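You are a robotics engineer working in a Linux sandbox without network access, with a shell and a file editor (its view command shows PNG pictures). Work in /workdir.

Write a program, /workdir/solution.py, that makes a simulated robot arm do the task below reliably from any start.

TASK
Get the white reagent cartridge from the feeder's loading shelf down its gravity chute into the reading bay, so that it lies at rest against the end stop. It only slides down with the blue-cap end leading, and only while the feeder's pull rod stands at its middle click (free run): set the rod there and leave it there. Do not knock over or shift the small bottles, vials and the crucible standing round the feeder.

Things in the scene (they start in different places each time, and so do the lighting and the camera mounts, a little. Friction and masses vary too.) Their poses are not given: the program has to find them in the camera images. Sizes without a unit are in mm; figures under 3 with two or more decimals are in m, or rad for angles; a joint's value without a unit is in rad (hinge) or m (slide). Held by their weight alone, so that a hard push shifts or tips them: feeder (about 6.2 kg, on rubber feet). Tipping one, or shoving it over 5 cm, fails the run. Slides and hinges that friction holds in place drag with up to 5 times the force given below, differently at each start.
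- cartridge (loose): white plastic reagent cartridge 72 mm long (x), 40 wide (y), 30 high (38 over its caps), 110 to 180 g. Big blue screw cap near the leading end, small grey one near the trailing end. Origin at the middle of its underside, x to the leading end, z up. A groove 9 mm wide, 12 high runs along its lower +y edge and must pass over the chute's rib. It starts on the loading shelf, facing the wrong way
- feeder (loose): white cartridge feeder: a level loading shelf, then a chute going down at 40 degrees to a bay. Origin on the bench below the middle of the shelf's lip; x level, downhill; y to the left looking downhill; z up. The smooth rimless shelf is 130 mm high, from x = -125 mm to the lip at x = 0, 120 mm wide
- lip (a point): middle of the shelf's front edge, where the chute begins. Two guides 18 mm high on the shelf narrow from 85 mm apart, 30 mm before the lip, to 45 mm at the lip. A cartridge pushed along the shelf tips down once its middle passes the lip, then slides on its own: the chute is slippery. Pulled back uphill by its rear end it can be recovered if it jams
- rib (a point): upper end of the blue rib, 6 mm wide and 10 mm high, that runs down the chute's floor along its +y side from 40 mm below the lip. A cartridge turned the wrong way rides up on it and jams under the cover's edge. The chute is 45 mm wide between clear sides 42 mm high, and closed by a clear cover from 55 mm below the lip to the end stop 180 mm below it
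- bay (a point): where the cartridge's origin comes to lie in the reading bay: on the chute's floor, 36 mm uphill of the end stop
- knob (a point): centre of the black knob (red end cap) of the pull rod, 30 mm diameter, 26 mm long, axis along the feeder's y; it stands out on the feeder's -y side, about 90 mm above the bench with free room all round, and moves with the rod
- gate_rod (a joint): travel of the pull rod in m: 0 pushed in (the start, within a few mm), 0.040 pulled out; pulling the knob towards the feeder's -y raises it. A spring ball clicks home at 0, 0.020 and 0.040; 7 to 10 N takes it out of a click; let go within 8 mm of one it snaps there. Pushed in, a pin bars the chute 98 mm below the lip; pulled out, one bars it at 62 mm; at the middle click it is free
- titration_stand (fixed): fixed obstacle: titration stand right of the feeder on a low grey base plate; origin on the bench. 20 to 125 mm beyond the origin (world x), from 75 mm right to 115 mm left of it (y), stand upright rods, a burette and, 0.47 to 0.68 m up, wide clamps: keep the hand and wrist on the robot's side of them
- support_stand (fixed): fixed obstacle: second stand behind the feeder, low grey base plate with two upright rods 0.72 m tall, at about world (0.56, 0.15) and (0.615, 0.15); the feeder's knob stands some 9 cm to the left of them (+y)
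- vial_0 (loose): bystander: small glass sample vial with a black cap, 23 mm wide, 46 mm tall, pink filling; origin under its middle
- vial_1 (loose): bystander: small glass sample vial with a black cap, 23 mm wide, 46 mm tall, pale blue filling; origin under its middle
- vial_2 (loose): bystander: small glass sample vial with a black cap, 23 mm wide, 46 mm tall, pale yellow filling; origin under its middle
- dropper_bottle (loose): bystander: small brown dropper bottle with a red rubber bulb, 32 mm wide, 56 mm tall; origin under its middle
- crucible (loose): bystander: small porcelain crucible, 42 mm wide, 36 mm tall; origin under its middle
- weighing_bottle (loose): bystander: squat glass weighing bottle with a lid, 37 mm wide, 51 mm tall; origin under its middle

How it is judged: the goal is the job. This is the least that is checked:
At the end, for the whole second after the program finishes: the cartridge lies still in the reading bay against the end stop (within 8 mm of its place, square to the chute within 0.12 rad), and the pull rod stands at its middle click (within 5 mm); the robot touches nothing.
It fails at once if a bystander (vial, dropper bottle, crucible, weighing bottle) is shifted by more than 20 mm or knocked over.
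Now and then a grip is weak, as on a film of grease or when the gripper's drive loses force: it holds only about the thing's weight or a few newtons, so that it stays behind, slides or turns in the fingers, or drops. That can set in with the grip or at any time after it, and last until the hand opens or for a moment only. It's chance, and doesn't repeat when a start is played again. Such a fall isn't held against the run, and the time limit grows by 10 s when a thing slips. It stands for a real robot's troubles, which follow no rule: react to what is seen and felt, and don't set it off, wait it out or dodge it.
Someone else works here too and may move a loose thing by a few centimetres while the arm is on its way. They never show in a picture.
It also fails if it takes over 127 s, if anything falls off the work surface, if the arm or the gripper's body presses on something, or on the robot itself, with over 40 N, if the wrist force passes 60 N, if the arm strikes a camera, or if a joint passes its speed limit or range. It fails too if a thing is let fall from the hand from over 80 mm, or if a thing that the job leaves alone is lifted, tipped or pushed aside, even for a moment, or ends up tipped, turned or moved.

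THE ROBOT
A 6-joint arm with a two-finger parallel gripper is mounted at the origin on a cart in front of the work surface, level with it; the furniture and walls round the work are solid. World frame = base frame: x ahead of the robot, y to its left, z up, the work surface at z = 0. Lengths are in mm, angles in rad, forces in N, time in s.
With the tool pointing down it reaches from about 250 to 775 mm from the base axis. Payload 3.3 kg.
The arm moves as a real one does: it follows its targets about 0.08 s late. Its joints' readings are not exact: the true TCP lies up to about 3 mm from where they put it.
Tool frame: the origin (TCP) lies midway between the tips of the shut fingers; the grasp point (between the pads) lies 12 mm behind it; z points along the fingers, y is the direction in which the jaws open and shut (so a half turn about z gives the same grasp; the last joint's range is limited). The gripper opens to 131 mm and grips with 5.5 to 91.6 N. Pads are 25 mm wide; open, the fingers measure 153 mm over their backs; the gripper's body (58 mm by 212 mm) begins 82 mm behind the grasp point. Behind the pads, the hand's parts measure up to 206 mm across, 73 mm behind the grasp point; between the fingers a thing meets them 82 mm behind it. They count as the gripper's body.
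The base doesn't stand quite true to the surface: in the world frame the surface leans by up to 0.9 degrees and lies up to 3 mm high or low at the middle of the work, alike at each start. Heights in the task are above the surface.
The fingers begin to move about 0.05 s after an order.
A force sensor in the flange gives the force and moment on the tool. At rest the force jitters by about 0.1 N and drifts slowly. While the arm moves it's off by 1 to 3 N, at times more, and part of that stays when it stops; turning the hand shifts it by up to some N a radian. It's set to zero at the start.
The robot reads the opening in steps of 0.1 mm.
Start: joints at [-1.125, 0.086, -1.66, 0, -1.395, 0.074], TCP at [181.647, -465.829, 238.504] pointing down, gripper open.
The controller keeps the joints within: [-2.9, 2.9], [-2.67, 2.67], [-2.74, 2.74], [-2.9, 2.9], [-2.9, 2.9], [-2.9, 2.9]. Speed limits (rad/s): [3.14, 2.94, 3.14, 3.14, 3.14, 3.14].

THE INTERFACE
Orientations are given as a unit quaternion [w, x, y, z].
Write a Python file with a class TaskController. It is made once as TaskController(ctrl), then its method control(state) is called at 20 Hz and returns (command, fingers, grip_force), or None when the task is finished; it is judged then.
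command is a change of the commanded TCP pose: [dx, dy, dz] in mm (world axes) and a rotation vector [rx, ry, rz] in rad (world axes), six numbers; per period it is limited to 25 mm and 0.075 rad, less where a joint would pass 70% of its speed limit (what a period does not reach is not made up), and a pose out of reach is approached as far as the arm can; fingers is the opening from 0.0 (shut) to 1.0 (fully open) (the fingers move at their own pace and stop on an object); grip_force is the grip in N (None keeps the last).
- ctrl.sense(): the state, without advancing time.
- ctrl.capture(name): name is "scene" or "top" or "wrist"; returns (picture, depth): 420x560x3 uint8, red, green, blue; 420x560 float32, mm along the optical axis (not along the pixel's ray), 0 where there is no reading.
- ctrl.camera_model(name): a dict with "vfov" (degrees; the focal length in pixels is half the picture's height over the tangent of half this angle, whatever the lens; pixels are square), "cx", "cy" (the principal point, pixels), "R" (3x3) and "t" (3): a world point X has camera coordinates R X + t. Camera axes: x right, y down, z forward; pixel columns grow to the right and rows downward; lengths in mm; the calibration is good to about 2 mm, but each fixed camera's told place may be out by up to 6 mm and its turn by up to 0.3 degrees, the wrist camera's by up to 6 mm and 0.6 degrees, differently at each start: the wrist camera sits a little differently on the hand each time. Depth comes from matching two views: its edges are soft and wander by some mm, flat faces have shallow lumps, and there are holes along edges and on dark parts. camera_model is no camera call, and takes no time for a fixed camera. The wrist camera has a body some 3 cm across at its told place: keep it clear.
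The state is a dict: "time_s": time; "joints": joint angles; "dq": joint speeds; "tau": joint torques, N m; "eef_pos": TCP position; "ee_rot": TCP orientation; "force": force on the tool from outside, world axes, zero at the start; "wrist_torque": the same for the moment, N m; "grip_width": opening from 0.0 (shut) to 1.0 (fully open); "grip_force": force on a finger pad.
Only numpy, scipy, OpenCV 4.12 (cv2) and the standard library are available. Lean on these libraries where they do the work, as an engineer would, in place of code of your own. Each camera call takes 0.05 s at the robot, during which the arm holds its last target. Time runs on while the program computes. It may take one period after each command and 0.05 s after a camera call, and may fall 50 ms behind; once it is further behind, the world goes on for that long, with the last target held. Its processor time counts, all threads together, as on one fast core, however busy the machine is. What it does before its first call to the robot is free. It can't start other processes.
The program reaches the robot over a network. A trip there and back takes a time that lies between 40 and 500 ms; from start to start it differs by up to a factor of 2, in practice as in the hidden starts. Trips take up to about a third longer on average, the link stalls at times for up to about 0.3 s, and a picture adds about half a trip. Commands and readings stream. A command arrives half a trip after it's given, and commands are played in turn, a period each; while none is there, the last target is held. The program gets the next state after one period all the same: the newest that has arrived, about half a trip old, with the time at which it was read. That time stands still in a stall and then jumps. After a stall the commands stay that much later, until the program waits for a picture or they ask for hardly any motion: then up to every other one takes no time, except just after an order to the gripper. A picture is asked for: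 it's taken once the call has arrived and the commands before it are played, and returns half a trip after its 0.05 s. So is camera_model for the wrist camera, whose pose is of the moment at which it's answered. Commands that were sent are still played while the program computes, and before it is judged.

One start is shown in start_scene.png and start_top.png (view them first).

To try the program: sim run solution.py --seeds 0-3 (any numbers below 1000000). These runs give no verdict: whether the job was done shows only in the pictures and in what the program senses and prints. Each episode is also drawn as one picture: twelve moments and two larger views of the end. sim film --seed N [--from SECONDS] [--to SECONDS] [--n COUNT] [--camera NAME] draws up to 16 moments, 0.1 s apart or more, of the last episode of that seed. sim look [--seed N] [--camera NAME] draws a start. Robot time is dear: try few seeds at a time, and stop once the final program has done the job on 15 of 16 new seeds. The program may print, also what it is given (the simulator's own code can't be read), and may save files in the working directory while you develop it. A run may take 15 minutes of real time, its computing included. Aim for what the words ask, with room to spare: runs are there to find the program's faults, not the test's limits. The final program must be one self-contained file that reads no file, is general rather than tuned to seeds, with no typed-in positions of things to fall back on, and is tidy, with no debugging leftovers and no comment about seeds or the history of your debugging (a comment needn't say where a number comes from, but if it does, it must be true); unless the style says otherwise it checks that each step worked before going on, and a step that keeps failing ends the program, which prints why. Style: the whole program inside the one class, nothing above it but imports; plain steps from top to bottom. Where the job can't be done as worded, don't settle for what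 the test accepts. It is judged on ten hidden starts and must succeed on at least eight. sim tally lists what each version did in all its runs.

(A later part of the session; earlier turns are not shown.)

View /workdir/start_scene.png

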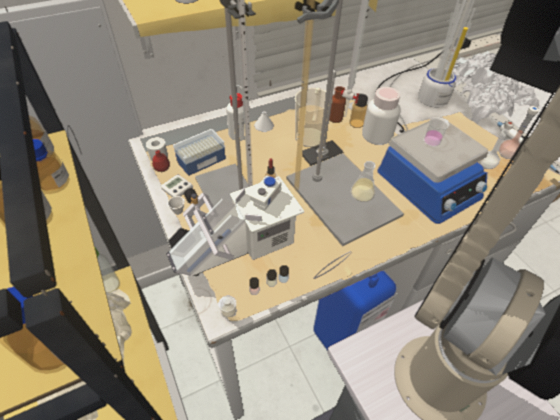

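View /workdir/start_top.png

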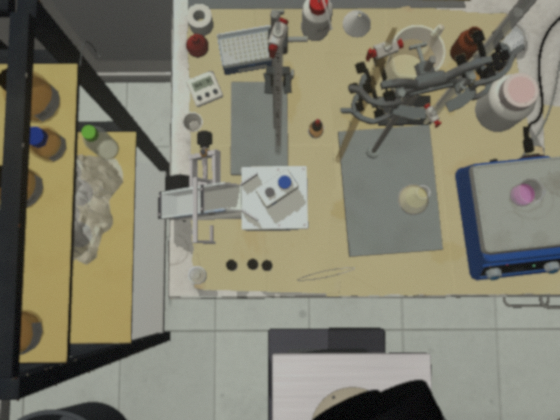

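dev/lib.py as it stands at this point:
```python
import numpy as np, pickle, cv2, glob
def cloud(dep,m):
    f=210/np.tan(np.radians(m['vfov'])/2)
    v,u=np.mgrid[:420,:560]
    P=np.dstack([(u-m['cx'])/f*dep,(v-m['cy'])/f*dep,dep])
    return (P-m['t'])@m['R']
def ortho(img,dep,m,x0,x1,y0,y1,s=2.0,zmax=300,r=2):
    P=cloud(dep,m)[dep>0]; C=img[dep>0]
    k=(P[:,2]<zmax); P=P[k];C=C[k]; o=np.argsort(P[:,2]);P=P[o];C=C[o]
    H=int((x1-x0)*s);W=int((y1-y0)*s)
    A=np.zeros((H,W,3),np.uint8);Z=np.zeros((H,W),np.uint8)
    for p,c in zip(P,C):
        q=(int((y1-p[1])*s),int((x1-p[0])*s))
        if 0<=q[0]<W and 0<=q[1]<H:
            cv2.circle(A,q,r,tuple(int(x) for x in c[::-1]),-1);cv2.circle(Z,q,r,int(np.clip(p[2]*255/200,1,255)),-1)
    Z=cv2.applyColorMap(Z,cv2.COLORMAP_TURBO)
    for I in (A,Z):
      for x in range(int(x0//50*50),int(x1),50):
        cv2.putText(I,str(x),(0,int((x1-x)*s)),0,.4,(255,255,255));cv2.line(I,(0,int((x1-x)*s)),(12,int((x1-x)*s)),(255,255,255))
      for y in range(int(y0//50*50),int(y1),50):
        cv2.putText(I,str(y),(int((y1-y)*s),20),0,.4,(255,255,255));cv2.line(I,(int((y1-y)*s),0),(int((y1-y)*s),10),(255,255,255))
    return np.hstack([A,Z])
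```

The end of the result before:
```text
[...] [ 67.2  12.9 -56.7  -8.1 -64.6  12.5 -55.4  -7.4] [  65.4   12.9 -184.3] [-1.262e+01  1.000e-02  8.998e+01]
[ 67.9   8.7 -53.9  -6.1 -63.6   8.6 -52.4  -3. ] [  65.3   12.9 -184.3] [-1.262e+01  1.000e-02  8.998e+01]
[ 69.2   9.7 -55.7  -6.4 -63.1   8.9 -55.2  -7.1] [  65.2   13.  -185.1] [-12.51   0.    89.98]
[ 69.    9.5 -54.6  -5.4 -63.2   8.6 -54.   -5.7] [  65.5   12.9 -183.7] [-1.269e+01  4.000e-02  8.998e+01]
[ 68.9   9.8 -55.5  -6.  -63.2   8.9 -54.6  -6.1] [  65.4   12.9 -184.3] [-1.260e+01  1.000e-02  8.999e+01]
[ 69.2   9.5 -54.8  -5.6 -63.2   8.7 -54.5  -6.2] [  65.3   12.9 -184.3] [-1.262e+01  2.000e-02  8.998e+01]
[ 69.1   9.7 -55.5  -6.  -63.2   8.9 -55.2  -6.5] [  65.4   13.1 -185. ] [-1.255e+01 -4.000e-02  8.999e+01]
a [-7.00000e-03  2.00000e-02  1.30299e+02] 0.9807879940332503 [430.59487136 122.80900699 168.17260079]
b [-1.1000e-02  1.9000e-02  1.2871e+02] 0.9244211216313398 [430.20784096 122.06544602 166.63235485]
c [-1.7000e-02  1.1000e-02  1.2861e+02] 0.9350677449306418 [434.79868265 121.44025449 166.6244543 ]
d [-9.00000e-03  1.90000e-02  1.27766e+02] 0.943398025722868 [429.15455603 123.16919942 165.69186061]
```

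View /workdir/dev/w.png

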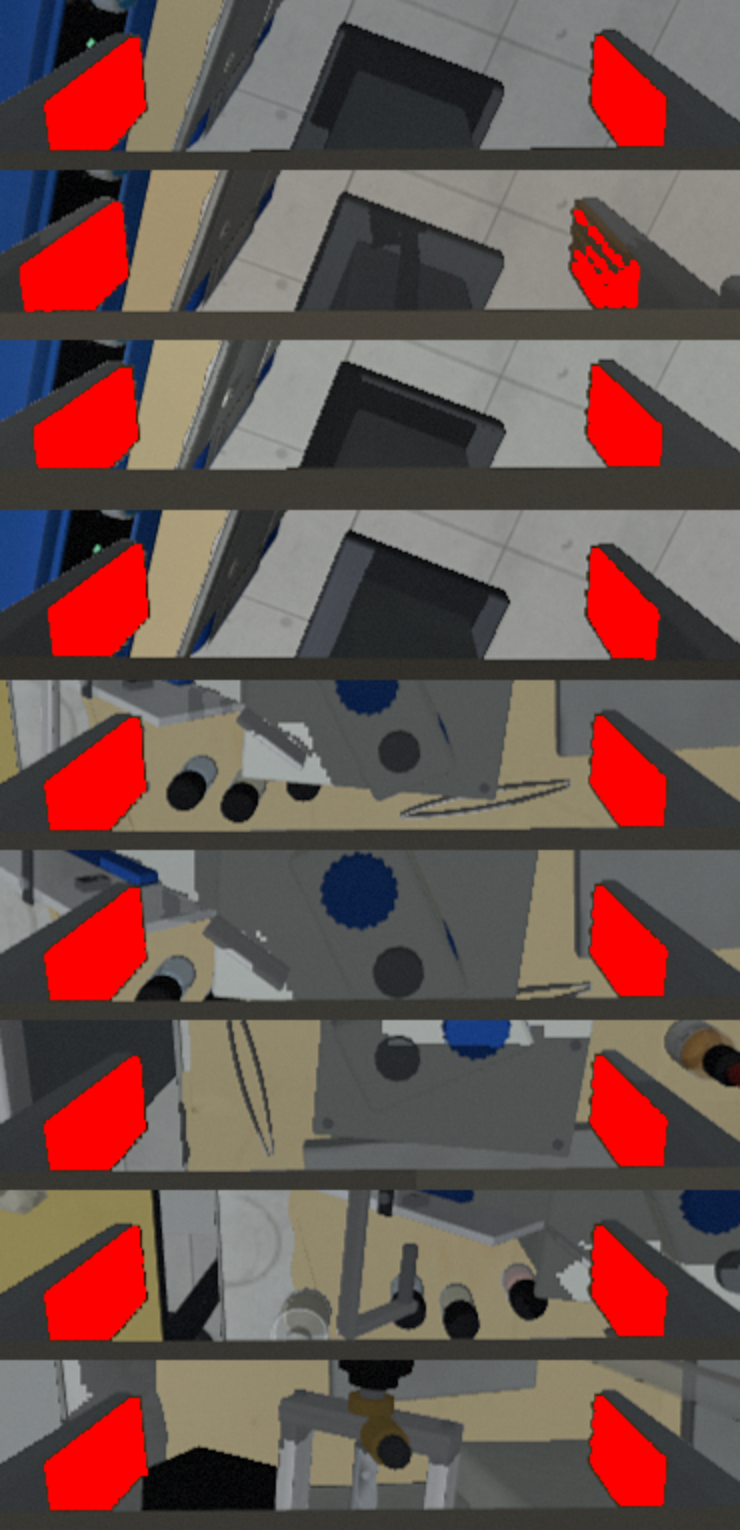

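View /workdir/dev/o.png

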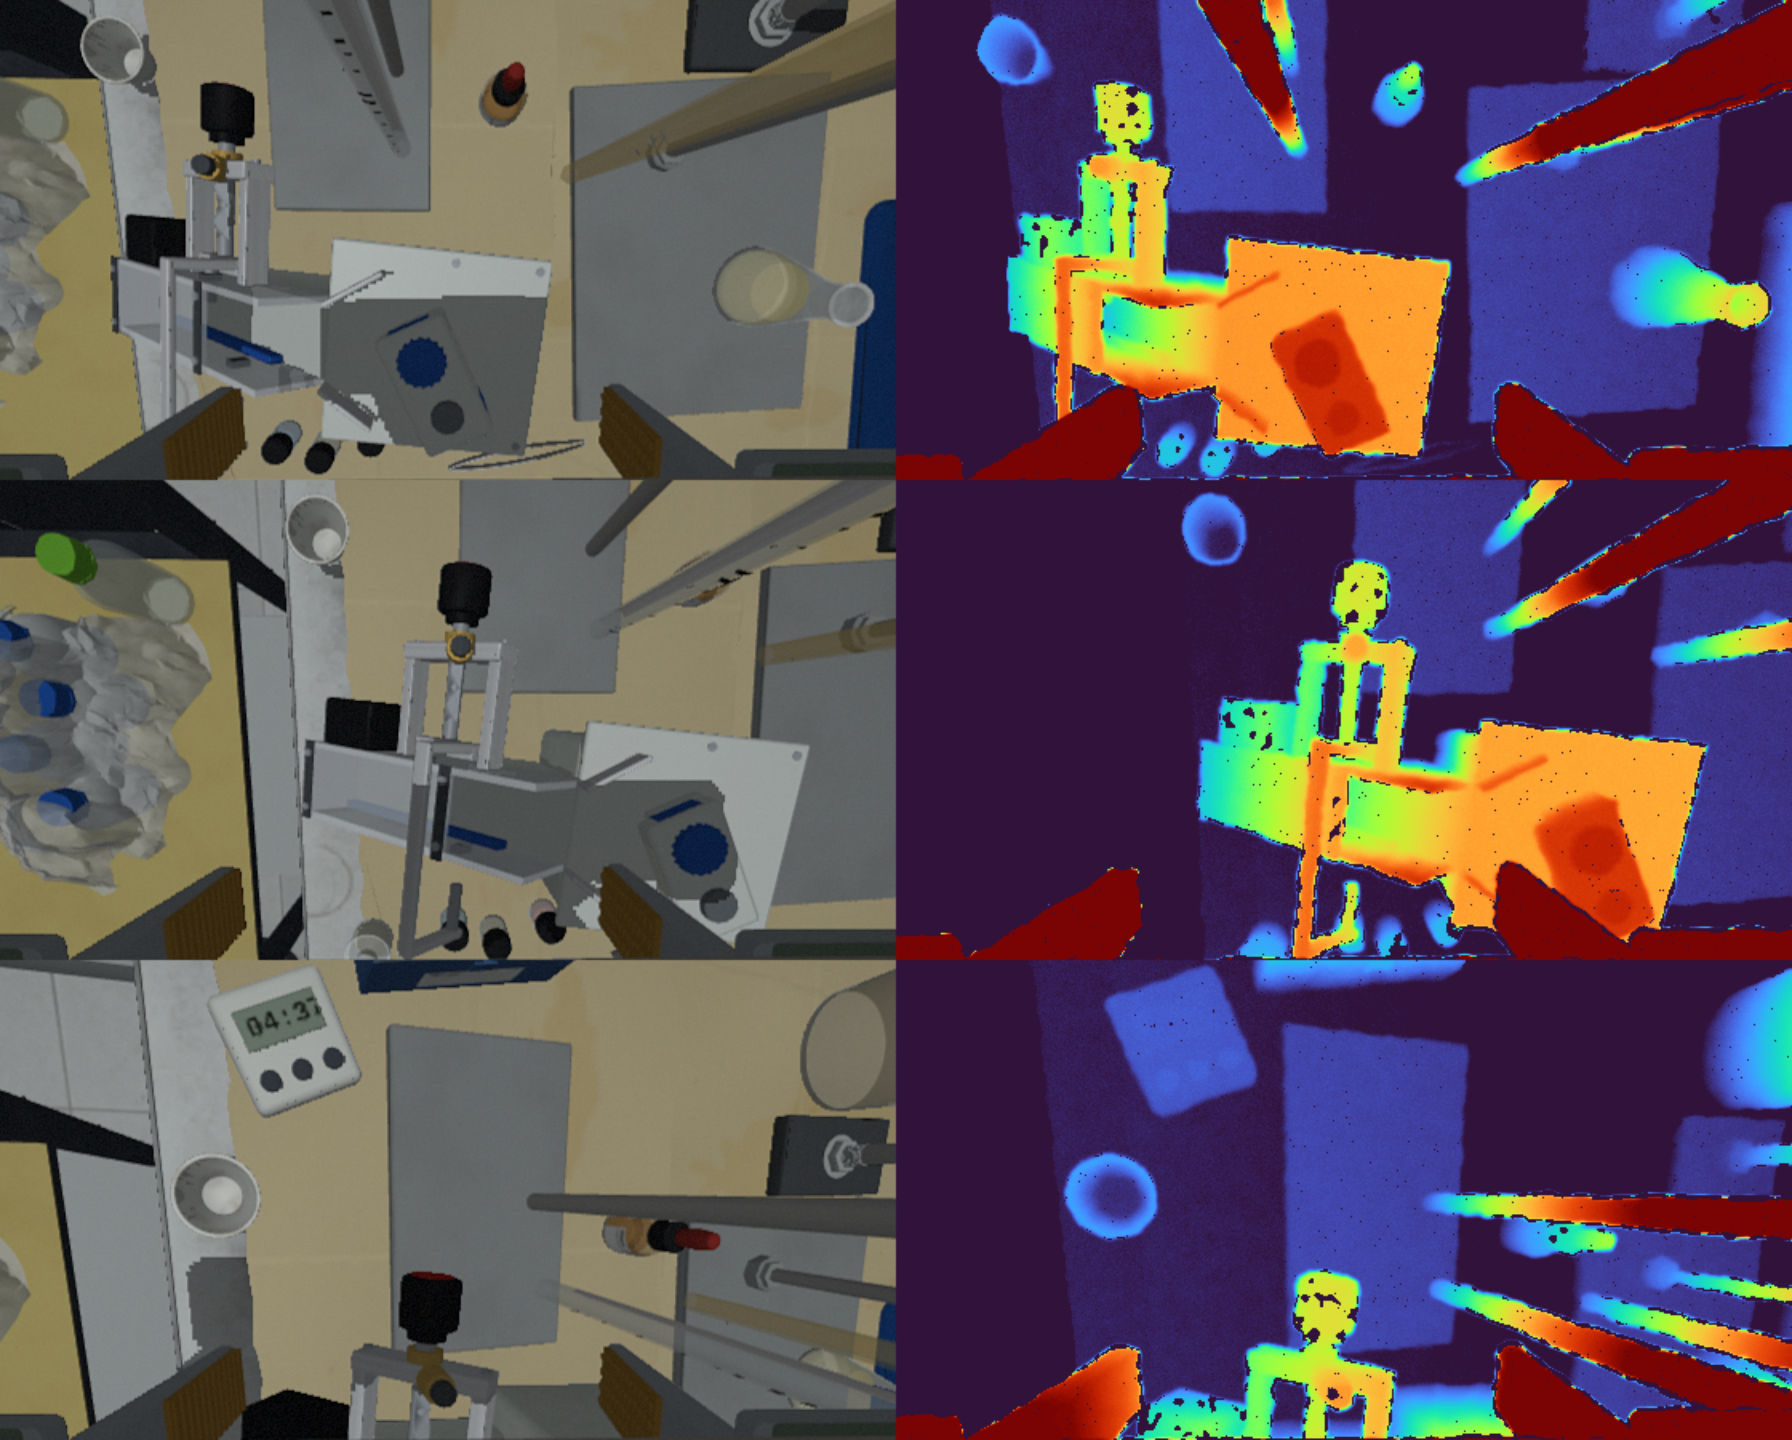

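```bash
cd /workdir/dev; cat > cal2.py <<'E'
from lib import *
from scipy.spatial.transform import Rotation as Rot
S=[]
for f in sorted(glob.glob('p_*')):
    d=pickle.load(open(f,'rb'));S.append((d['wrist'][0],d['wrist'][1],d['state']))
d=pickle.load(open(sorted(glob.glob('q_*'))[0],'rb'))
S+=[d[k] for k in 'cdf']
A=np.zeros((1000,1500,3),np.uint8)
for i,((I,D),m,st) in enumerate(S):
    T=Rot.from_quat(st['ee_rot'],scalar_first=True).as_matrix()
    g=cv2.dilate(D,np.ones((3,3)))-cv2.erode(D,np.ones((3,3)))
    P=(cloud(D,m)-st['eef_pos'])@T; k=(D>0)&(P[...,2]<15)&(g<8)&(abs(P[...,0])<40)
    if i in(2,6):
      for p,c in zip(P[k],I[k]):
        c=tuple(int(min(255,x*3)) for x in c[::-1])
        cv2.circle(A,(int(750+p[1]*6),int(620+p[2]*6)),1,c,-1);cv2.circle(A,(int(750+p[1]*6),int(850-p[0]*6)),1,c,-1)
    r=[]
    for s in(1,-1):
        Q=P[k&(P[...,1]*s>0)&(P[...,2]>-50)]
        y=np.median(Q[:,1]); r+=[y,np.percentile(Q[:,0],95),np.percentile(Q[:,2],99)]
    print(np.round(r,1))
cv2.imwrite('o.png',A)
for st,p in d['log'][85:125]: print(round(st['time_s'],2),(st['eef_pos']-p).round(2),st['force'].round(1))
for st,p in d['log'][-31:]: print(round(st['time_s'],2),round(st['grip_width'],3),round(st['grip_force'],1),end=' | ')
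E
python3 cal2.py
```

View /workdir/dev/o.png

```text
[ 69.1   8.9  -9.4 -63.2   8.1  -8. ]
[ 63.2  10.   -9.5 -68.6   9.2  -7.6]
[ 67.3  12.3 -10.2 -64.7  11.7  -9.2]
[ 68.1   7.5  -8.1 -63.8   7.7  -5.6]
[ 70.3  21.7  13.1 -63.2   8.3  -8.6]
[ 69.3   8.9  -8.5 -63.3   8.   -8.5]
[127.1   8.3  13.1  -2.4   9.   -9. ]
5.41 [ -8.17 -15.56   4.93] [-5.5 -0.3 -1.5]
5.46 [-4.95 -8.44  2.39] [-5.4 -1.3 -0.2]
6.33 [0.09 0.4  2.33] [-5.  -2.3 -0.3]
6.38 [0.1  0.4  6.93] [-4.8 -1.9 -0.7]
6.42 [ 0.1   0.37 13.59] [-5.1 -1.9 -0.6]
6.47 [ 0.14  0.26 21.47] [-5.3 -2.  -0.2]
6.52 [ 0.17  0.16 29.78] [-5.2 -2.2 -0.4]
6.57 [ 0.2   0.05 37.68] [-5.2 -2.3 -0.5]
6.62 [ 0.47  0.06 44.33] [-5.8 -2.1 -0.1]
6.67 [ 1.48  0.38 48.46] [-5.  -2.   1.4]
6.72 [ 2.5   0.71 47.66] [-4.1 -2.1  1.9]
6.78 [ 2.73  0.78 42.29] [-5.1 -2.4  1.6]
6.78 [ 2.73  0.78 42.29] [-5.1 -2.4  1.6]
6.83 [ 2.24  0.6  34.47] [-3.9 -2.4  0.9]
6.91 [ 1.18  0.2  19.85] [-6.  -1.5  0.3]
6.96 [ 0.69  0.02 12.03] [-5.6 -2.4 -0.5]
7.86 [ 0.96 -0.42 -1.08] [-4.8 -1.8  0.1]
7.91 [ 4.65 -0.42 -3.85] [-4.8 -1.8  0. ]
7.96 [ 9.96 -0.42 -7.83] [-4.8 -1.7  0.1]
8.01 [ 16.27  -0.43 -12.57] [-4.7 -1.7  0.2]
8.05 [ 22.9   -0.41 -17.55] [-4.6 -1.4 -0.1]
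8.1 [ 29.28  -0.39 -22.23] [-4.5 -1.4  0.3]
8.16 [ 34.67  -0.37 -26.14] [-4.9 -1.8  0. ]
8.21 [ 38.42  -0.35 -28.49] [-5.3 -1.4 -0.9]
8.26 [ 39.75  -0.36 -27.54] [-3.6 -2.  -0.1]
8.31 [ 37.69  -0.67 -25.2 ] [-3.3 -2.4 -0.7]
8.36 [ 32.5   -0.98 -21.95] [-4.2 -3.7 -0.9]
8.4 [ 26.88  -1.15 -18.33] [-4.5 -2.4  0.1]
8.44 [ 21.15  -1.16 -14.09] [-5.8 -2.6 -0.5]
8.49 [14.67 -1.05 -8.7 ] [-5.6 -1.7  0.6]
8.53 [10.   -0.92 -4.51] [-5.6 -1.1 -0.3]
8.58 [ 5.59 -0.74 -0.47] [-5.9 -2.  -0.1]
8.65 [ 2.45 -0.47  2.3 ] [-5.9 -3.1  0.3]
8.71 [ 1.77 -0.31  2.4 ] [-5.  -2.3 -0.8]
8.76 [ 1.62 -0.25  2.32] [-4.5 -1.8 -0.2]
8.79 [ 1.49 -0.27  2.27] [-4.6 -2.  -0.4]
8.84 [ 1.27 -0.28  2.1 ] [-4.9 -2.  -0.1]
8.88 [ 1.12 -0.28  1.91] [-4.9 -2.1 -0.6]
8.92 [ 0.93 -0.29  1.62] [-5.  -2.1  0. ]
8.97 [ 0.72 -0.27  1.29] [-5.2 -2.7  0.2]
18.19 1.0 0.0 | 19.06 1.0 0.0 | 19.11 1.0 0.0 | 19.16 1.0 0.0 | 19.21 1.0 0.0 | 19.26 1.0 0.0 | 19.28 1.0 0.0 | 19.33 1.0 0.0 | 19.41 0.928 0.0 | 19.46 0.849 0.0 | 19.48 0.821 0.0 | 19.51 0.764 0.0 | 19.56 0.675 0.0 | 19.62 0.572 0.0 | 19.67 0.483 0.0 | 19.76 0.32 0.0 | 19.81 0.231 0.0 | 19.86 0.141 0.0 | 19.9 0.068 0.0 | 19.95 0.024 0.0 | 19.98 0.014 0.0 | 20.02 0.005 0.0 | 20.11 0.004 0.0 | 20.16 0.004 0.0 | 20.21 0.004 0.0 | 20.24 0.004 0.0 | 20.29 0.004 0.0 | 20.35 0.004 0.0 | 20.4 0.004 0.0 | 20.46 0.004 0.0 | 20.51 0.004 0.0 | 
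/workdir/dev/cal2.py:15: RuntimeWarning: overflow encountered in scalar multiply
  c=tuple(int(min(255,x*3)) for x in c[::-1])
```

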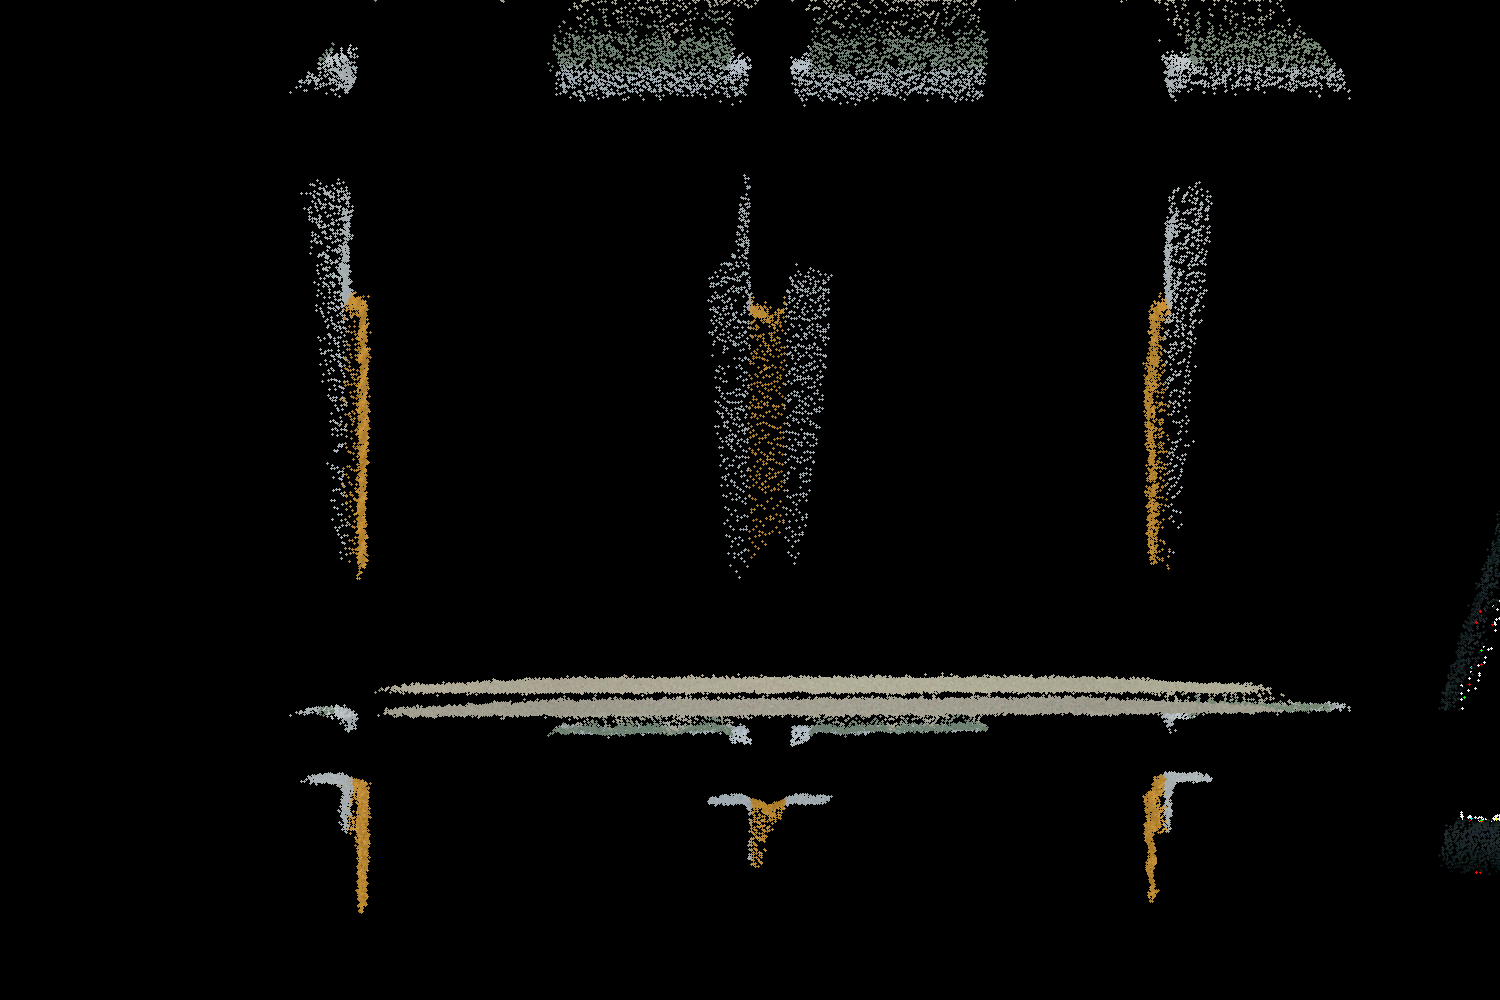

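```bash
cd /workdir; cat > solution.py <<'E'
import itertools
from types import SimpleNamespace

import cv2
import numpy as np
from scipy.optimize import least_squares
from scipy.spatial.transform import Rotation


class TaskController:
    """Sets the feeder's rod to free run, lines the cartridge up and pushes it down the chute.

    Lengths are in mm, angles in rad. A flat pose is (x, y, yaw). A hand pose is the TCP's
    (x, y, z, yaw, tilt): yaw is the heading of the tool's x axis, tilt leans the hand to its left.
    """

    # The feeder, in its own frame.
    SHELF_HEIGHT = 130.0
    SHELF_HALF = np.array([62.5, 60.0])
    GUIDES = np.vstack([np.linspace((-30, 44 * s), (0, 24 * s), 13) for s in (1, -1)])
    SLOPE = np.radians(40)
    BAY = 144.0                             # down the chute from the lip
    KNOB_PUSHED_IN = np.array([65.0, -130.0])
    KNOB_BELOW_SHELF = 40.0
    MIDDLE_CLICK = 20.0
    TURNING_X = -80.0                       # here the cartridge can turn clear of the guides

    # The cartridge, in its own frame.
    CARTRIDGE_HALF = np.array([36.0, 20.0])
    BODY_HEIGHT = 30.0
    CAP_HEIGHT = 38.0
    CAP_X = 14.0

    # The robot.
    PERIOD = 0.05
    OPEN = 131.0
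    BODY_HALF = np.array([29.0, 106.0])
    BODY_BEHIND_PADS = 82.0
    WRIST_BEHIND_PADS = 336.0
    WRIST_MOTOR = 122.0                     # how far the wrist's motor stands out to the left
    FINGER_SIDE, FINGER_TIP = 11.7, -8.3    # tool x and z at which depth shows a finger to end
    YAW_RANGE = (-2.2, 2.8)                 # keeps the last joint within its range
    FINGER_GAP = 9.0                        # room left at each side of the cartridge
    CLEARANCE = 10.0                        # least room between the hand and the stands

    def __init__(self, ctrl):
        self.ctrl = ctrl
        self.state = ctrl.sense()
        x_axis = self.rotation_of(self.state)[:, 0]
        self.pose = np.r_[self.state["eef_pos"], np.arctan2(x_axis[1], x_axis[0]), 0.0]
        self.opening, self.grip = self.OPEN, 20.0
        self.steps = self.job()

    def control(self, state):
        self.state = state
        try:
            return next(self.steps, None)
        except RuntimeError as reason:
            self.say(f"Giving up: {reason}.")
            return None

    def say(self, text):
        print(f"[{self.state['time_s']:5.1f} s] {text}")

    # ------------------------------------------------------------------ the job

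    def job(self):
        self.calibrate_wrist_camera()
        self.take_overview()
        yield from self.swing_to_feeder()
        yield from self.survey()
        for _ in range(4):
            yield from self.set_rod()
            if self.cartridge is not None:
                yield from self.line_up_cartridge()
                if not (yield from self.push_cartridge()):
                    yield from self.survey()
                    continue
            if (yield from self.check_result()):
                self.say("Done: the cartridge lies in the bay and the rod is at free run.")
                return
            yield from self.survey()
            if self.cartridge is None and self.at_middle_click(self.knob):
                raise RuntimeError("the cartridge is neither on the shelf nor in the bay")
        raise RuntimeError("the cartridge would not go down the chute")

    def calibrate_wrist_camera(self):
        """Corrects the camera's told place on the hand by where it sees the open fingers."""
        self.lens = self.ctrl.camera_model("wrist")
        state = self.ctrl.sense()
        tool = self.rotation_of(state)
        self.camera_turn = tool.T @ self.lens["R"].T
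        self.camera_place = tool.T @ (-self.lens["R"].T @ self.lens["t"] - state["eef_pos"])
        for _ in range(3):
            view = self.look("wrist")
            x, y, z = ((view.points[view.smooth] - state["eef_pos"]) @ tool).T
            near = (abs(x) < 30) & (abs(abs(y) - self.OPEN / 2) < 20) & (z > -50) & (z < 15)
            fingers = [near & (y > 0), near & (y < 0)]
            if min(f.sum() for f in fingers) > 200:
                seen = [(np.percentile(x[f], 95), np.median(y[f]), np.percentile(z[f], 99))
                        for f in fingers]
                error = np.mean(seen, axis=0) - (self.FINGER_SIDE, 0, self.FINGER_TIP)
                self.camera_place -= error
                self.say(f"The wrist camera is out by {error.round(1)} mm.")
                return
        raise RuntimeError("the wrist camera does not see the fingers")

    def take_overview(self):
        """Finds the feeder roughly, and the furniture to its left, with the top camera."""
        for _ in range(3):
            view = self.look("top")
            self.feeder, self.shelf_z = self.find_shelf(view), self.SHELF_HEIGHT
            if self.feeder is not None:
                x, y, z = view.points[view.smooth].T
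                tall = (z > 250) & (y > self.feeder[1] + 120) & (abs(x - self.feeder[0]) < 200)
                self.left_limit = np.percentile(y[tall], 2) if tall.sum() > 50 else np.inf
                self.uprights = np.empty((0, 2))
                return
        raise RuntimeError("the top camera does not see the feeder")

    def swing_to_feeder(self):
        """Comes in high and on the robot's side of the stands."""
        goal = self.hand_pose((-35, 5), 100)
        yield from self.move(goal + (-60, -100, 40, 0, 0), speed=380)
        yield from self.move(goal)

    def survey(self):
        """Measures the feeder, its knob, the cartridge and the stands from above the shelf."""
        for _ in range(4):
            self.opening = self.OPEN
            yield from self.travel(self.hand_pose((-35, 5), 100))
            yield from self.settle()
            view = self.look("wrist")
            rough = self.find_shelf(view)
            if rough is None:
                continue
            shift = np.linalg.norm(rough[:2] - self.feeder[:2])
            self.feeder = rough
            self.uprights = self.find_uprights(view)
            if shift > 20 or not self.refine_shelf(view):
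                continue
            self.knob = self.find_knob(view)
            self.cartridge = self.find_cartridge(view)
            if self.knob is not None:
                return
        raise RuntimeError("the wrist camera does not see the shelf and the knob")

    def set_rod(self):
        for tries in itertools.count():
            self.say(f"The rod is {self.rod_travel(self.knob):.1f} mm out.")
            if self.at_middle_click(self.knob):
                return
            if tries == 5:
                raise RuntimeError("the rod will not stay at its middle click")
            yield from self.pull_knob()
            yield from self.survey()

    def pull_knob(self):
        """Grips the knob from above, leaning away from the stand, and slides it to the click."""
        stroke = self.MIDDLE_CLICK - self.rod_travel(self.knob)
        tilt = self.choose_tilt(stroke)
        gate = self.hand_pose((self.KNOB_PUSHED_IN[0], -45), 45, tilt)
        up = np.array([0, 0, 60, 0, 0])
        self.opening = 64.0
        yield from self.move(gate)
        yield from self.move(self.knob_pose(self.knob, tilt) + up)
        yield from self.settle()
        knob = self.find_knob(self.look("wrist"))
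        if knob is None or np.linalg.norm(knob - self.knob) > 7:
            self.say("The knob is not where it was.")
        elif (yield from self.feel_way(self.knob_pose(knob, tilt), speed=50, limit=12)):
            if (yield from self.grasp(width=30, force=35)):
                pull = self.rotate((0, -stroke), self.feeder[2])
                yield from self.feel_way(self.pose + np.r_[pull, 0, 0, 0], speed=20, limit=35)
            yield from self.set_fingers(64)
        yield from self.move(np.r_[self.pose[:2], gate[2] - 35, self.pose[3:]])
        yield from self.move(gate)
        yield from self.move(self.hand_pose((-35, 5), 100))

    def line_up_cartridge(self):
        for tries in itertools.count():
            if self.cartridge is None:
                raise RuntimeError("the cartridge no longer lies flat on the shelf")
            x, y = self.to_local(self.feeder, self.cartridge[:2])
            yaw = self.wrap(self.cartridge[2] - self.feeder[2])
            self.say(f"The cartridge lies at ({x:.1f}, {y:.1f}), turned {np.degrees(yaw):.1f} deg.")
            if abs(yaw) < 0.07 and abs(y) < 5 and abs(y - (x + 36) * yaw) < 5 and x < -55:
                return
            if tries == 6:
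                raise RuntimeError("the cartridge cannot be lined up with the chute")
            yield from self.carry_cartridge(self.plan_carry())
            yield from self.survey()

    def carry_cartridge(self, plan):
        """Turns the cartridge just above the shelf, so that a slip leaves it lying there."""
        opening = plan.width + 2 * self.FINGER_GAP
        pick = self.at_height(plan.legs[0][0], 9)
        self.opening = opening
        if (yield from self.come_down(pick)):
            if (yield from self.grasp(plan.width, force=18)):
                yield from self.move(self.at_height(plan.legs[0][0], 13))
                for leg in plan.legs:
                    yield from self.follow([self.at_height(p, 13) for p in leg], speed=80)
                yield from self.feel_way(self.at_height(plan.legs[-1][-1], 9.5), speed=10, limit=6)
            yield from self.set_fingers(opening)
        yield from self.rise()

    def push_cartridge(self):
        """Pushes the cartridge over the lip with the back of the shut fingers."""
        rear = self.to_world(self.cartridge, (-self.CARTRIDGE_HALF[0] - 17, 0))
        self.opening = 0.0
        pushed = yield from self.come_down(self.hand_pose(self.to_local(self.feeder, rear), 8))
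        if pushed:
            pushed = yield from self.feel_way(self.hand_pose((-24, 0), 8), speed=25, limit=12)
        yield from self.rise()
        return pushed

    def check_result(self):
        """Looks into the bay and at the knob from above the chute."""
        self.opening = self.OPEN
        yield from self.move(np.r_[self.pose[:2], self.shelf_z + 90, self.pose[3:]])
        yield from self.move(self.hand_pose((70, 15), 90))
        yield from self.settle()
        for _ in range(2):
            view = self.look("wrist")
            knob, slid = self.find_knob(view), self.find_in_chute(view)
            if knob is not None and slid is not None:
                self.say(f"The cartridge is {slid:.1f} mm down the chute, "
                         f"the rod {self.rod_travel(knob):.1f} mm out.")
                if abs(slid - self.BAY) < 6 and self.at_middle_click(knob):
                    return True
        return False

    # ------------------------------------------------------------------ planning

    def rod_travel(self, knob):
        return self.KNOB_PUSHED_IN[1] - self.to_local(self.feeder, knob)[1]

    def at_middle_click(self, knob):
        return abs(self.rod_travel(knob) - self.MIDDLE_CLICK) < 4

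    def hand_pose(self, place, height, tilt=0.0):
        """The TCP over a place in the feeder's frame, with the jaws along the chute."""
        return np.r_[self.to_world(self.feeder, place), self.shelf_z + height,
                     self.wrap(self.feeder[2] - np.pi / 2), tilt]

    def at_height(self, flat_pose, height):
        return np.r_[flat_pose[:2], self.shelf_z + height, flat_pose[2], 0.0]

    def knob_pose(self, knob, tilt):
        """The hand pose that has the knob between the pads."""
        pose = self.hand_pose(self.to_local(self.feeder, knob), -self.KNOB_BELOW_SHELF, tilt)
        pose[:3] += self.orientation(pose).apply((0, 0, 12))
        return pose

    def choose_tilt(self, stroke):
        """The lean that shares the room between the stand (body) and the furniture (wrist)."""
        tilts = np.radians(np.arange(0, 28))
        skew = self.wrap(self.feeder[2] - np.pi / 2)
        knob_y = self.knob[1] + np.array([0, stroke * np.sin(skew)])
        right_limit = np.percentile(self.uprights[:, 1], 99) + 4 if len(self.uprights) else -np.inf
        body = self.BODY_HALF[1] * np.cos(tilts) - self.BODY_BEHIND_PADS * np.sin(tilts)
        wrist = self.WRIST_BEHIND_PADS * np.sin(tilts) + self.WRIST_MOTOR
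        room = np.minimum(knob_y.min() - body - self.BODY_HALF[0] * abs(skew) - right_limit,
                          self.left_limit - knob_y.max() - wrist)
        best = np.argmax(np.minimum(room, 22))
        if room[best] < 2:
            raise RuntimeError("there is no room for the hand at the knob")
        self.say(f"Leaning {np.degrees(tilts[best]):.0f} deg leaves {room[best]:.0f} mm of room.")
        return tilts[best]

    def plan_carry(self):
        """Chooses the grip and the path that get the cartridge nearest to being lined up.

        The path draws the cartridge back from the guides, takes it sideways, away from the stands,
        turns it, and brings it back towards the shelf's middle line as far as the hand has room.
        """
        x, y = self.to_local(self.feeder, self.cartridge[:2])
        yaw = self.wrap(self.cartridge[2] - self.feeder[2])
        guides = self.to_world(self.feeder, self.GUIDES)
        grips = [(40, turn, along) for turn in (0, -np.pi) for along in (0, -9, 9, -18, 18)]
        grips += [(72, turn, 0) for turn in (-np.pi / 2, np.pi / 2)]
        goals = [(0, 0), (3, 0), (12, 0), (24, 0), (12, yaw / 2), (24, yaw / 2)]
        for (end_y, end_yaw), wanted in itertools.product(goals, (18, self.CLEARANCE)):
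            for aside, (width, turn, along) in itertools.product((0, 12, 24, 33), grips):
                stops = [(x, y, yaw), (self.TURNING_X, y, yaw), (self.TURNING_X, aside, yaw),
                         (self.TURNING_X, aside, end_yaw), (self.TURNING_X, end_y, end_yaw)]
                legs = [self.hand_path(a, b, turn, along) for a, b in itertools.pairwise(stops)]
                path = np.vstack(legs)
                if path[:, 2].min() < self.YAW_RANGE[0] or path[:, 2].max() > self.YAW_RANGE[1]:
                    continue
                jaws = (12.5, width / 2 + 9)
                open_jaws = (12.5, width / 2 + 9 + self.FINGER_GAP)
                if min(self.room(path, jaws, guides), self.room(path[[0, -1]], open_jaws, guides)) < 3:
                    continue
                room = min(self.room(path, self.BODY_HALF, self.uprights),
                           self.room(path, (20, 20), self.uprights, self.camera_place[:2] * (1, -1)))
                if room >= wanted:
                    self.say(f"Gripping the {width} mm way leaves {room:.0f} mm of room.")
                    return SimpleNamespace(width=width, legs=legs)
        raise RuntimeError("there is no room for the hand at the cartridge")

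    def hand_path(self, start, end, turn, along):
        """The hand's flat poses while the held cartridge goes from start to end (feeder frame)."""
        path = np.linspace(start, end, 5 + int(abs(end[2] - start[2]) / 0.06))
        held = path[:, :2] + along * np.c_[np.cos(path[:, 2]), np.sin(path[:, 2])]
        return np.c_[self.to_world(self.feeder, held), path[:, 2] + self.feeder[2] + turn]

    @staticmethod
    def room(path, half, obstacles, centre=(0, 0)):
        """The least distance from the obstacle points to a rectangle carried along the path."""
        dx, dy = np.moveaxis(obstacles[None] - path[:, None, :2], 2, 0)
        cos, sin = np.cos(path[:, 2:]), np.sin(path[:, 2:])
        out_x = abs(cos * dx + sin * dy - centre[0]) - half[0]
        out_y = abs(cos * dy - sin * dx - centre[1]) - half[1]
        return np.hypot(out_x.clip(0), out_y.clip(0)).min(initial=np.inf)

    # ------------------------------------------------------------------ moving

    def command(self, pose):
        turn = (self.orientation(pose) * self.orientation(self.pose).inv()).as_rotvec()
        change = np.r_[pose[:3] - self.pose[:3], turn]
        self.pose = np.array(pose)
        return change, self.opening / self.OPEN, self.grip

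    def follow(self, poses, speed=220, turn_speed=1.2):
        """Runs through evenly spaced poses, easing in and out; the speeds are peak speeds."""
        poses = np.array(poses)
        steps = np.diff(poses, axis=0)
        length, angle = (np.linalg.norm(part, axis=1).sum() for part in np.split(steps, [3], axis=1))
        if length < 0.3 and angle < 0.003:
            return
        duration = max(1.5 * length / speed, 1.5 * angle / turn_speed, np.sqrt(length / 150), 0.25)
        knots = np.linspace(0, 1, len(poses))
        for t in np.linspace(0, 1, int(duration / self.PERIOD) + 2)[1:]:
            yield self.command([np.interp(t * t * (3 - 2 * t), knots, axis) for axis in poses.T])

    def move(self, goal, speed=220):
        yield from self.follow([self.pose, goal], speed)

    def travel(self, goal):
        """Moves above the shelf; for a turn the hand first draws back from the stands."""
        if abs(goal[3] - self.pose[3]) > 0.15:
            free_x = self.uprights[:, 0].min(initial=np.inf) - np.hypot(*self.BODY_HALF) - 15
            yield from self.move(np.r_[min(self.pose[0], free_x), self.pose[1:]])
            yield from self.move(np.r_[min(goal[0], free_x), goal[1:]])
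        yield from self.move(goal)

    def rise(self):
        """Lifts the fingertips clear of the cartridge's caps."""
        yield from self.move(np.r_[self.pose[:2], self.shelf_z + 60, self.pose[3:]])

    def lag(self):
        return np.linalg.norm(self.state["eef_pos"] - self.pose[:3])

    def settle(self):
        """Holds still until the readings show the arm at rest on its target."""
        for waited in range(80):
            yield self.command(self.pose)
            at_rest = abs(self.state["dq"]).max() < 0.02
            if waited > 2 and at_rest and self.lag() < (1.2 if waited < 30 else 4):
                return
        raise RuntimeError("the arm does not reach its target")

    def feel_way(self, goal, speed, limit):
        """Moves slowly to the goal; backs off and returns False if the force rises by the limit."""
        start, rest_force = self.pose, self.state["force"]
        length = np.linalg.norm(goal[:3] - start[:3])
        done, waited = 0.0, 0
        while waited < 30 and (waited < 4 or self.lag() > 1.2):
            if np.linalg.norm(self.state["force"] - rest_force) > limit:
                self.say("The fingers met resistance.")
                reached = np.linalg.norm(self.state["eef_pos"] - start[:3])
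                yield self.command(start + (goal - start) * np.clip((reached - 1) / length, 0, 1))
                return False
            if done == length:
                waited += 1
            elif self.lag() < 0.5 * speed:
                done = min(done + self.PERIOD * min(speed, 10 + 4 * (length - done)), length)
            yield self.command(start + (goal - start) * done / length)
        return True

    def come_down(self, goal):
        """Lowers the fingers beside the cartridge, after seeing that it has stayed in its place."""
        yield from self.travel(np.r_[goal[:2], self.shelf_z + 60, goal[3:]])
        yield from self.settle()
        cap = self.find_cap(self.look("wrist"))
        if cap is None or np.linalg.norm(cap - self.to_world(self.cartridge, (self.CAP_X, 0))) > 5:
            self.say("The cartridge is not where it was.")
            return False
        return (yield from self.feel_way(goal, speed=50, limit=10))

    def set_fingers(self, opening):
        self.opening = opening
        for _ in range(60):
            yield self.command(self.pose)
            if abs(self.state["grip_width"] * self.OPEN - opening) < 3:
                return
        raise RuntimeError("the fingers do not open")

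    def grasp(self, width, force):
        """Shuts the fingers and tells whether they stopped on a thing of the given width."""
        self.opening, self.grip = 0.0, force
        before, widths = self.state["grip_width"] * self.OPEN, []
        for _ in range(50):
            yield self.command(self.pose)
            widths.append(self.state["grip_width"] * self.OPEN)
            closed = widths[-1] < before - 3 and len(widths) > 4 and np.ptp(widths[-4:]) < 0.4
            if closed and self.state["grip_force"] > 1:
                break
        self.say(f"The fingers shut on {widths[-1]:.1f} mm.")
        return abs(widths[-1] - width) < 5

    # ------------------------------------------------------------------ seeing

    def look(self, name):
        """Takes a picture and works out the world point seen in each pixel (NaN in holes)."""
        image, depth = self.ctrl.capture(name)
        self.state = self.ctrl.sense()
        if name == "wrist":
            lens, tool = self.lens, self.rotation_of(self.state)
            turn, eye = tool @ self.camera_turn, self.state["eef_pos"] + tool @ self.camera_place
        else:
            lens = self.ctrl.camera_model(name)
            turn, eye = lens["R"].T, -lens["R"].T @ lens["t"]
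        focal = depth.shape[0] / 2 / np.tan(np.radians(lens["vfov"]) / 2)
        to_pixel = np.array([[focal, 0, lens["cx"]], [0, focal, lens["cy"]], [0, 0, 1]]) @ turn.T
        rows, cols = np.indices(depth.shape, dtype=np.float32)
        scaled = np.dstack([cols * depth, rows * depth, depth])
        points = cv2.transform(scaled, np.c_[np.linalg.inv(to_pixel), eye])
        points[depth == 0] = np.nan
        smooth = (depth > 0) & (cv2.morphologyEx(depth, cv2.MORPH_GRADIENT, np.ones((3, 3))) < 12)
        return SimpleNamespace(image=image, points=points, smooth=smooth, eye=eye, to_pixel=to_pixel)

    def flatten(self, view, frame, z, low, high, cell, slope=0.0):
        """The picture as it falls on a plane, between two corners given in a flat pose's frame.

        The plane passes through the frame's origin at height z and goes down along its x by slope.
        """
        x_axis = np.r_[self.rotate((np.cos(slope), 0), frame[2]), -np.sin(slope)]
        y_axis = np.r_[self.rotate((0, 1), frame[2]), 0]
        corner = np.r_[frame[:2], z] + low[0] * x_axis + low[1] * y_axis
        warp = view.to_pixel @ np.c_[cell * x_axis, cell * y_axis, corner - view.eye]
        size = tuple(int(n) for n in np.subtract(high, low) / cell)
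        heights = cv2.warpPerspective(view.points[..., 2], warp, size, borderValue=-1000,
                                      flags=cv2.WARP_INVERSE_MAP | cv2.INTER_NEAREST)
        image = cv2.warpPerspective(view.image, warp, size, flags=cv2.WARP_INVERSE_MAP | cv2.INTER_LINEAR)
        return SimpleNamespace(heights=heights, image=image, low=np.array(low), cell=cell)

    @staticmethod
    def blobs(plane, mask, breadth):
        """The outlines (mm), largest first, of the patches of a mask that are this broad."""
        def disc(diameter):
            return cv2.getStructuringElement(cv2.MORPH_ELLIPSE, (int(diameter) | 1,) * 2)
        mask = cv2.morphologyEx(mask.astype(np.uint8), cv2.MORPH_CLOSE, disc(3))
        outlines, _ = cv2.findContours(mask, cv2.RETR_EXTERNAL, cv2.CHAIN_APPROX_NONE)
        cv2.drawContours(mask, outlines, -1, 1, cv2.FILLED)
        mask = cv2.morphologyEx(mask, cv2.MORPH_OPEN, disc(breadth / plane.cell), borderValue=0)
        outlines, _ = cv2.findContours(mask, cv2.RETR_EXTERNAL, cv2.CHAIN_APPROX_NONE)
        return [(o[:, 0] * plane.cell + plane.low).astype(np.float32)
                for o in sorted(outlines, key=cv2.contourArea, reverse=True)]

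    @staticmethod
    def centroid(outline):
        moments = cv2.moments(outline)
        return np.array([moments["m10"], moments["m01"]]) / moments["m00"]

    def fit_rectangle(self, outline, guess, half):
        """The flat pose of a rectangle laid on an outline, and the share of the outline it meets."""
        def misfit(v):
            return (abs(self.to_local(v, outline)) - half).max(axis=1) - v[3]
        fit = np.r_[guess, 0]
        for scale in (3.0, 1.0):
            fit = least_squares(misfit, fit, loss="cauchy", f_scale=scale, x_scale=(1, 1, 0.02, 1)).x
        return fit[:3], np.mean(abs(misfit(fit)) < 2) if abs(fit[3]) < 4 else 0.0

    def find_shelf(self, view):
        """The feeder's rough pose: a square at the shelf's height with the chute at one side."""
        plane = self.flatten(view, np.zeros(3), self.SHELF_HEIGHT, (200, -500), (800, 500), 2.5)
        level = (plane.heights > self.SHELF_HEIGHT - 15) & (plane.heights < self.SHELF_HEIGHT + 50)
        for outline in self.blobs(plane, level, 70):
            centre, size, angle = cv2.minAreaRect(outline)
            if min(size) > 95 and max(size) < 150:
                sides = [np.r_[centre, self.wrap(np.radians(angle + 90 * k))] for k in range(4)]
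                chutes = [self.flatten(view, s, 110, (75, -15), (115, 15), 2).heights for s in sides]
                pose = sides[np.argmax([np.sum(abs(h - 110) < 35) for h in chutes])]
                return np.r_[self.to_world(pose, (self.SHELF_HALF[0], 0)), pose[2]]
        return None

    def refine_shelf(self, view):
        """Takes the shelf's height from its face and the feeder's pose from its edges."""
        heights = self.flatten(view, self.feeder, self.SHELF_HEIGHT, (-120, -55), (-5, 55), 2).heights
        self.shelf_z = float(np.median(heights[abs(heights - self.SHELF_HEIGHT) < 14]))
        plane = self.flatten(view, self.feeder, self.shelf_z, (-150, -85), (25, 85), 1)
        for outline in self.blobs(plane, abs(plane.heights - self.shelf_z - 15) < 30, 8)[:1]:
            edges = outline[(outline[:, 0] < -20) | ((abs(outline[:, 1]) > 32) & (outline[:, 0] < 12))]
            pose, share = self.fit_rectangle(edges, (-self.SHELF_HALF[0], 0, 0), self.SHELF_HALF)
            if share > 0.5:
                lip = self.to_world(pose, (self.SHELF_HALF[0], 0))
                self.feeder = np.r_[self.to_world(self.feeder, lip), self.feeder[2] + pose[2]]
                return True
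        return False

    def find_uprights(self, view):
        """World (x, y) of everything tall behind the feeder: the stands' rods and the burette."""
        points = view.points[view.smooth & (view.points[..., 2] > self.SHELF_HEIGHT + 15)]
        points = points[self.to_local(self.feeder, points[:, :2])[:, 1] < -75]
        cells, counts = np.unique(np.round(points[:, :2] / 2) * 2, axis=0, return_counts=True)
        return cells[counts > 3]

    def find_knob(self, view):
        """World (x, y) of the knob's centre: the outermost broad patch at the rod's height."""
        z = self.shelf_z - self.KNOB_BELOW_SHELF
        plane = self.flatten(view, self.feeder, z, self.KNOB_PUSHED_IN + (-35, -65),
                             self.KNOB_PUSHED_IN + (35, 25), 0.5)
        raised = (abs(plane.heights - z) < 25) | np.isnan(plane.heights)
        knobs = [self.centroid(o) for o in self.blobs(plane, raised, 21) if 500 < cv2.contourArea(o) < 1500]
        return self.to_world(self.feeder, min(knobs, key=lambda k: k[1])) if knobs else None

    def find_blue_cap(self, plane):
        """The centre, on the plane, of the only broad blue patch."""
        red, green, blue = cv2.split(cv2.GaussianBlur(plane.image.astype(np.float32), (0, 0), 1))
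        caps = self.blobs(plane, (blue > 1.4 * red + 5) & (blue > 1.2 * green), 15)
        return self.centroid(caps[0]) if caps else None

    def find_cap(self, view):
        """World (x, y) of the blue cap of the cartridge on the shelf."""
        z = self.shelf_z + self.CAP_HEIGHT - 1
        cap = self.find_blue_cap(self.flatten(view, self.feeder, z, (-150, -85), (35, 85), 0.7))
        return None if cap is None else self.to_world(self.feeder, cap)

    def find_cartridge(self, view):
        """The flat pose of the cartridge, if it lies level on the shelf."""
        cap = self.find_cap(view)
        if cap is None:
            return None
        z, frame = self.shelf_z + self.BODY_HEIGHT, np.r_[cap, 0]
        plane = self.flatten(view, frame, z, (-65, -65), (65, 65), 0.7)
        for outline in self.blobs(plane, abs(plane.heights - z - 4) < 11, 14)[:1]:
            centre = self.centroid(outline)
            guess = np.r_[centre, np.arctan2(-centre[1], -centre[0])]
            pose, share = self.fit_rectangle(outline, guess, self.CARTRIDGE_HALF)
            if share > 0.5 and np.linalg.norm(self.to_world(pose, (self.CAP_X, 0))) < 5:
                return frame + pose
        return None

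    def find_in_chute(self, view):
        """How far down the chute the cartridge's origin lies, going by its blue cap."""
        over_lip = self.to_world(self.feeder, (self.CAP_HEIGHT * np.sin(self.SLOPE), 0))
        z = self.shelf_z + self.CAP_HEIGHT * np.cos(self.SLOPE)
        plane = self.flatten(view, np.r_[over_lip, self.feeder[2]], z, (0, -25), (200, 25), 0.7, self.SLOPE)
        cap = self.find_blue_cap(plane)
        return None if cap is None else cap[0] - self.CAP_X

    # ------------------------------------------------------------------ geometry

    @staticmethod
    def wrap(angle):
        return (angle + np.pi) % (2 * np.pi) - np.pi

    @staticmethod
    def rotate(points, angle):
        cos, sin = np.cos(angle), np.sin(angle)
        return np.asarray(points) @ np.array([[cos, sin], [-sin, cos]])

    def to_world(self, frame, points):
        return frame[:2] + self.rotate(points, frame[2])

    def to_local(self, frame, points):
        return self.rotate(points - frame[:2], -frame[2])

    @staticmethod
    def orientation(pose):
        return Rotation.from_euler("xz", (np.pi - pose[4], pose[3]))

    @staticmethod
    def rotation_of(state):
        return Rotation.from_quat(state["ee_rot"], scalar_first=True).as_matrix()
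E
cat > dev/off.py <<'E'
import sys; sys.path.insert(0,'..')
from lib import *
from solution import TaskController as T
import time
np.set_printoptions(precision=2,suppress=True)
class Fake:
    def __init__(s,e): s.e=e
    def sense(s): return s.e[2]
    def capture(s,n): return s.e[0]
    def camera_model(s,n): return s.e[1]
if __name__=='__main__':
  for f in sorted(glob.glob('p_*')):
    d=pickle.load(open(f,'rb')); c=Fake((*d['wrist'],d['state'])); t=T(c); t.calibrate_wrist_camera()
    c.e=(*d['top'],d['state']); t.take_overview(); print(t.feeder,t.left_limit)
  d=pickle.load(open(sorted(glob.glob('q_*'))[0],'rb'))
  c=Fake(d['w0']);t=T(c);t.calibrate_wrist_camera()
  for k in 'abcde':
    c.e=d[k];t0=time.time();v=t.look('wrist');r=t.find_shelf(v);print(k,r)
    if r is not None and k!='d': t.feeder=r;print(' ',t.refine_shelf(v),t.feeder,np.degrees(t.feeder[2]),t.shelf_z)
    kn=t.find_knob(v);ca=t.find_cartridge(v);cap=t.find_cap(v);u=t.find_uprights(v)
    print('  knob',kn,None if kn is None else t.to_local(t.feeder,kn),'cart',ca,'cap',cap,None if ca is None else t.to_local(ca,cap),len(u),u.min(0),u.max(0),time.time()-t0)
    if kn is not None:
        P=v.points[v.smooth];P=P[np.linalg.norm(P[:,:2]-kn,axis=1)<5];print('  top',np.median(P[:,2])-t.shelf_z)
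E
cd dev; python3 off.py
```

```text
[  1.8 s] The wrist camera is out by [-3.2  2.9  0.6] mm.
[442.71 189.39   1.46] 486.28232
[  2.6 s] The wrist camera is out by [-2.1 -2.7  0.5] mm.
[427.49 228.81   1.69] 491.08398
[  3.0 s] The wrist camera is out by [ 0.3  1.3 -0.5] mm.
[433.74 211.79   1.42] 482.78485
[  2.6 s] The wrist camera is out by [-4.1  2.1  2. ] mm.
[425.   193.75   1.57] 486.78436
[  0.8 s] The wrist camera is out by [-3.2  2.9  0.1] mm.
a [428.75 192.5    1.57]
  True [435.87 183.78   1.46] 83.76831953689735 129.90164184570312
  knob [566.49 245.6 ] [  75.63 -123.14] cart [418.36 119.47   0.42] cap [433.04 125.79] [15.98 -0.19] 43 [532. -52.] [556. 144.] 0.11188435554504395
  top -23.18776
b [433.75 190.     1.57]
  True [436.27 182.5    1.47] 84.03191562981688 129.36746215820312
  knob [567.43 244.43] [  75.24 -124.01] cart [419.12 118.77   0.42] cap [432.86 124.98] [15.08  0.02] 40 [532. -52.] [556. 144.] 0.12301492691040039
  top -23.008362
c [434.86 188.58   1.47]
  True [434.77 181.04   1.47] 84.00092952305414 128.8282012939453
  knob [569.65 239.85] [  72.59 -127.99] cart [416.05 118.21   0.42] cap [432.03 124.  ] [16.95 -1.29] 25 [550. 136.] [612. 148.] 0.10397815704345703
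  top -24.53862
d [451.1  183.02   1.37]
  knob [565.49 241.82] [  74.12 -123.65] cart [417.29 120.88   0.44] cap [432.27 125.95] [15.7  -1.84] 22 [550. 140.] [560. 150.] 0.0833897590637207
  top -23.217056
e None
  knob [564.23 241.06] [  73.22 -122.48] cart None cap None None 399 [536.  22.] [618. 362.] 0.1790628433227539
  top -21.953354
```

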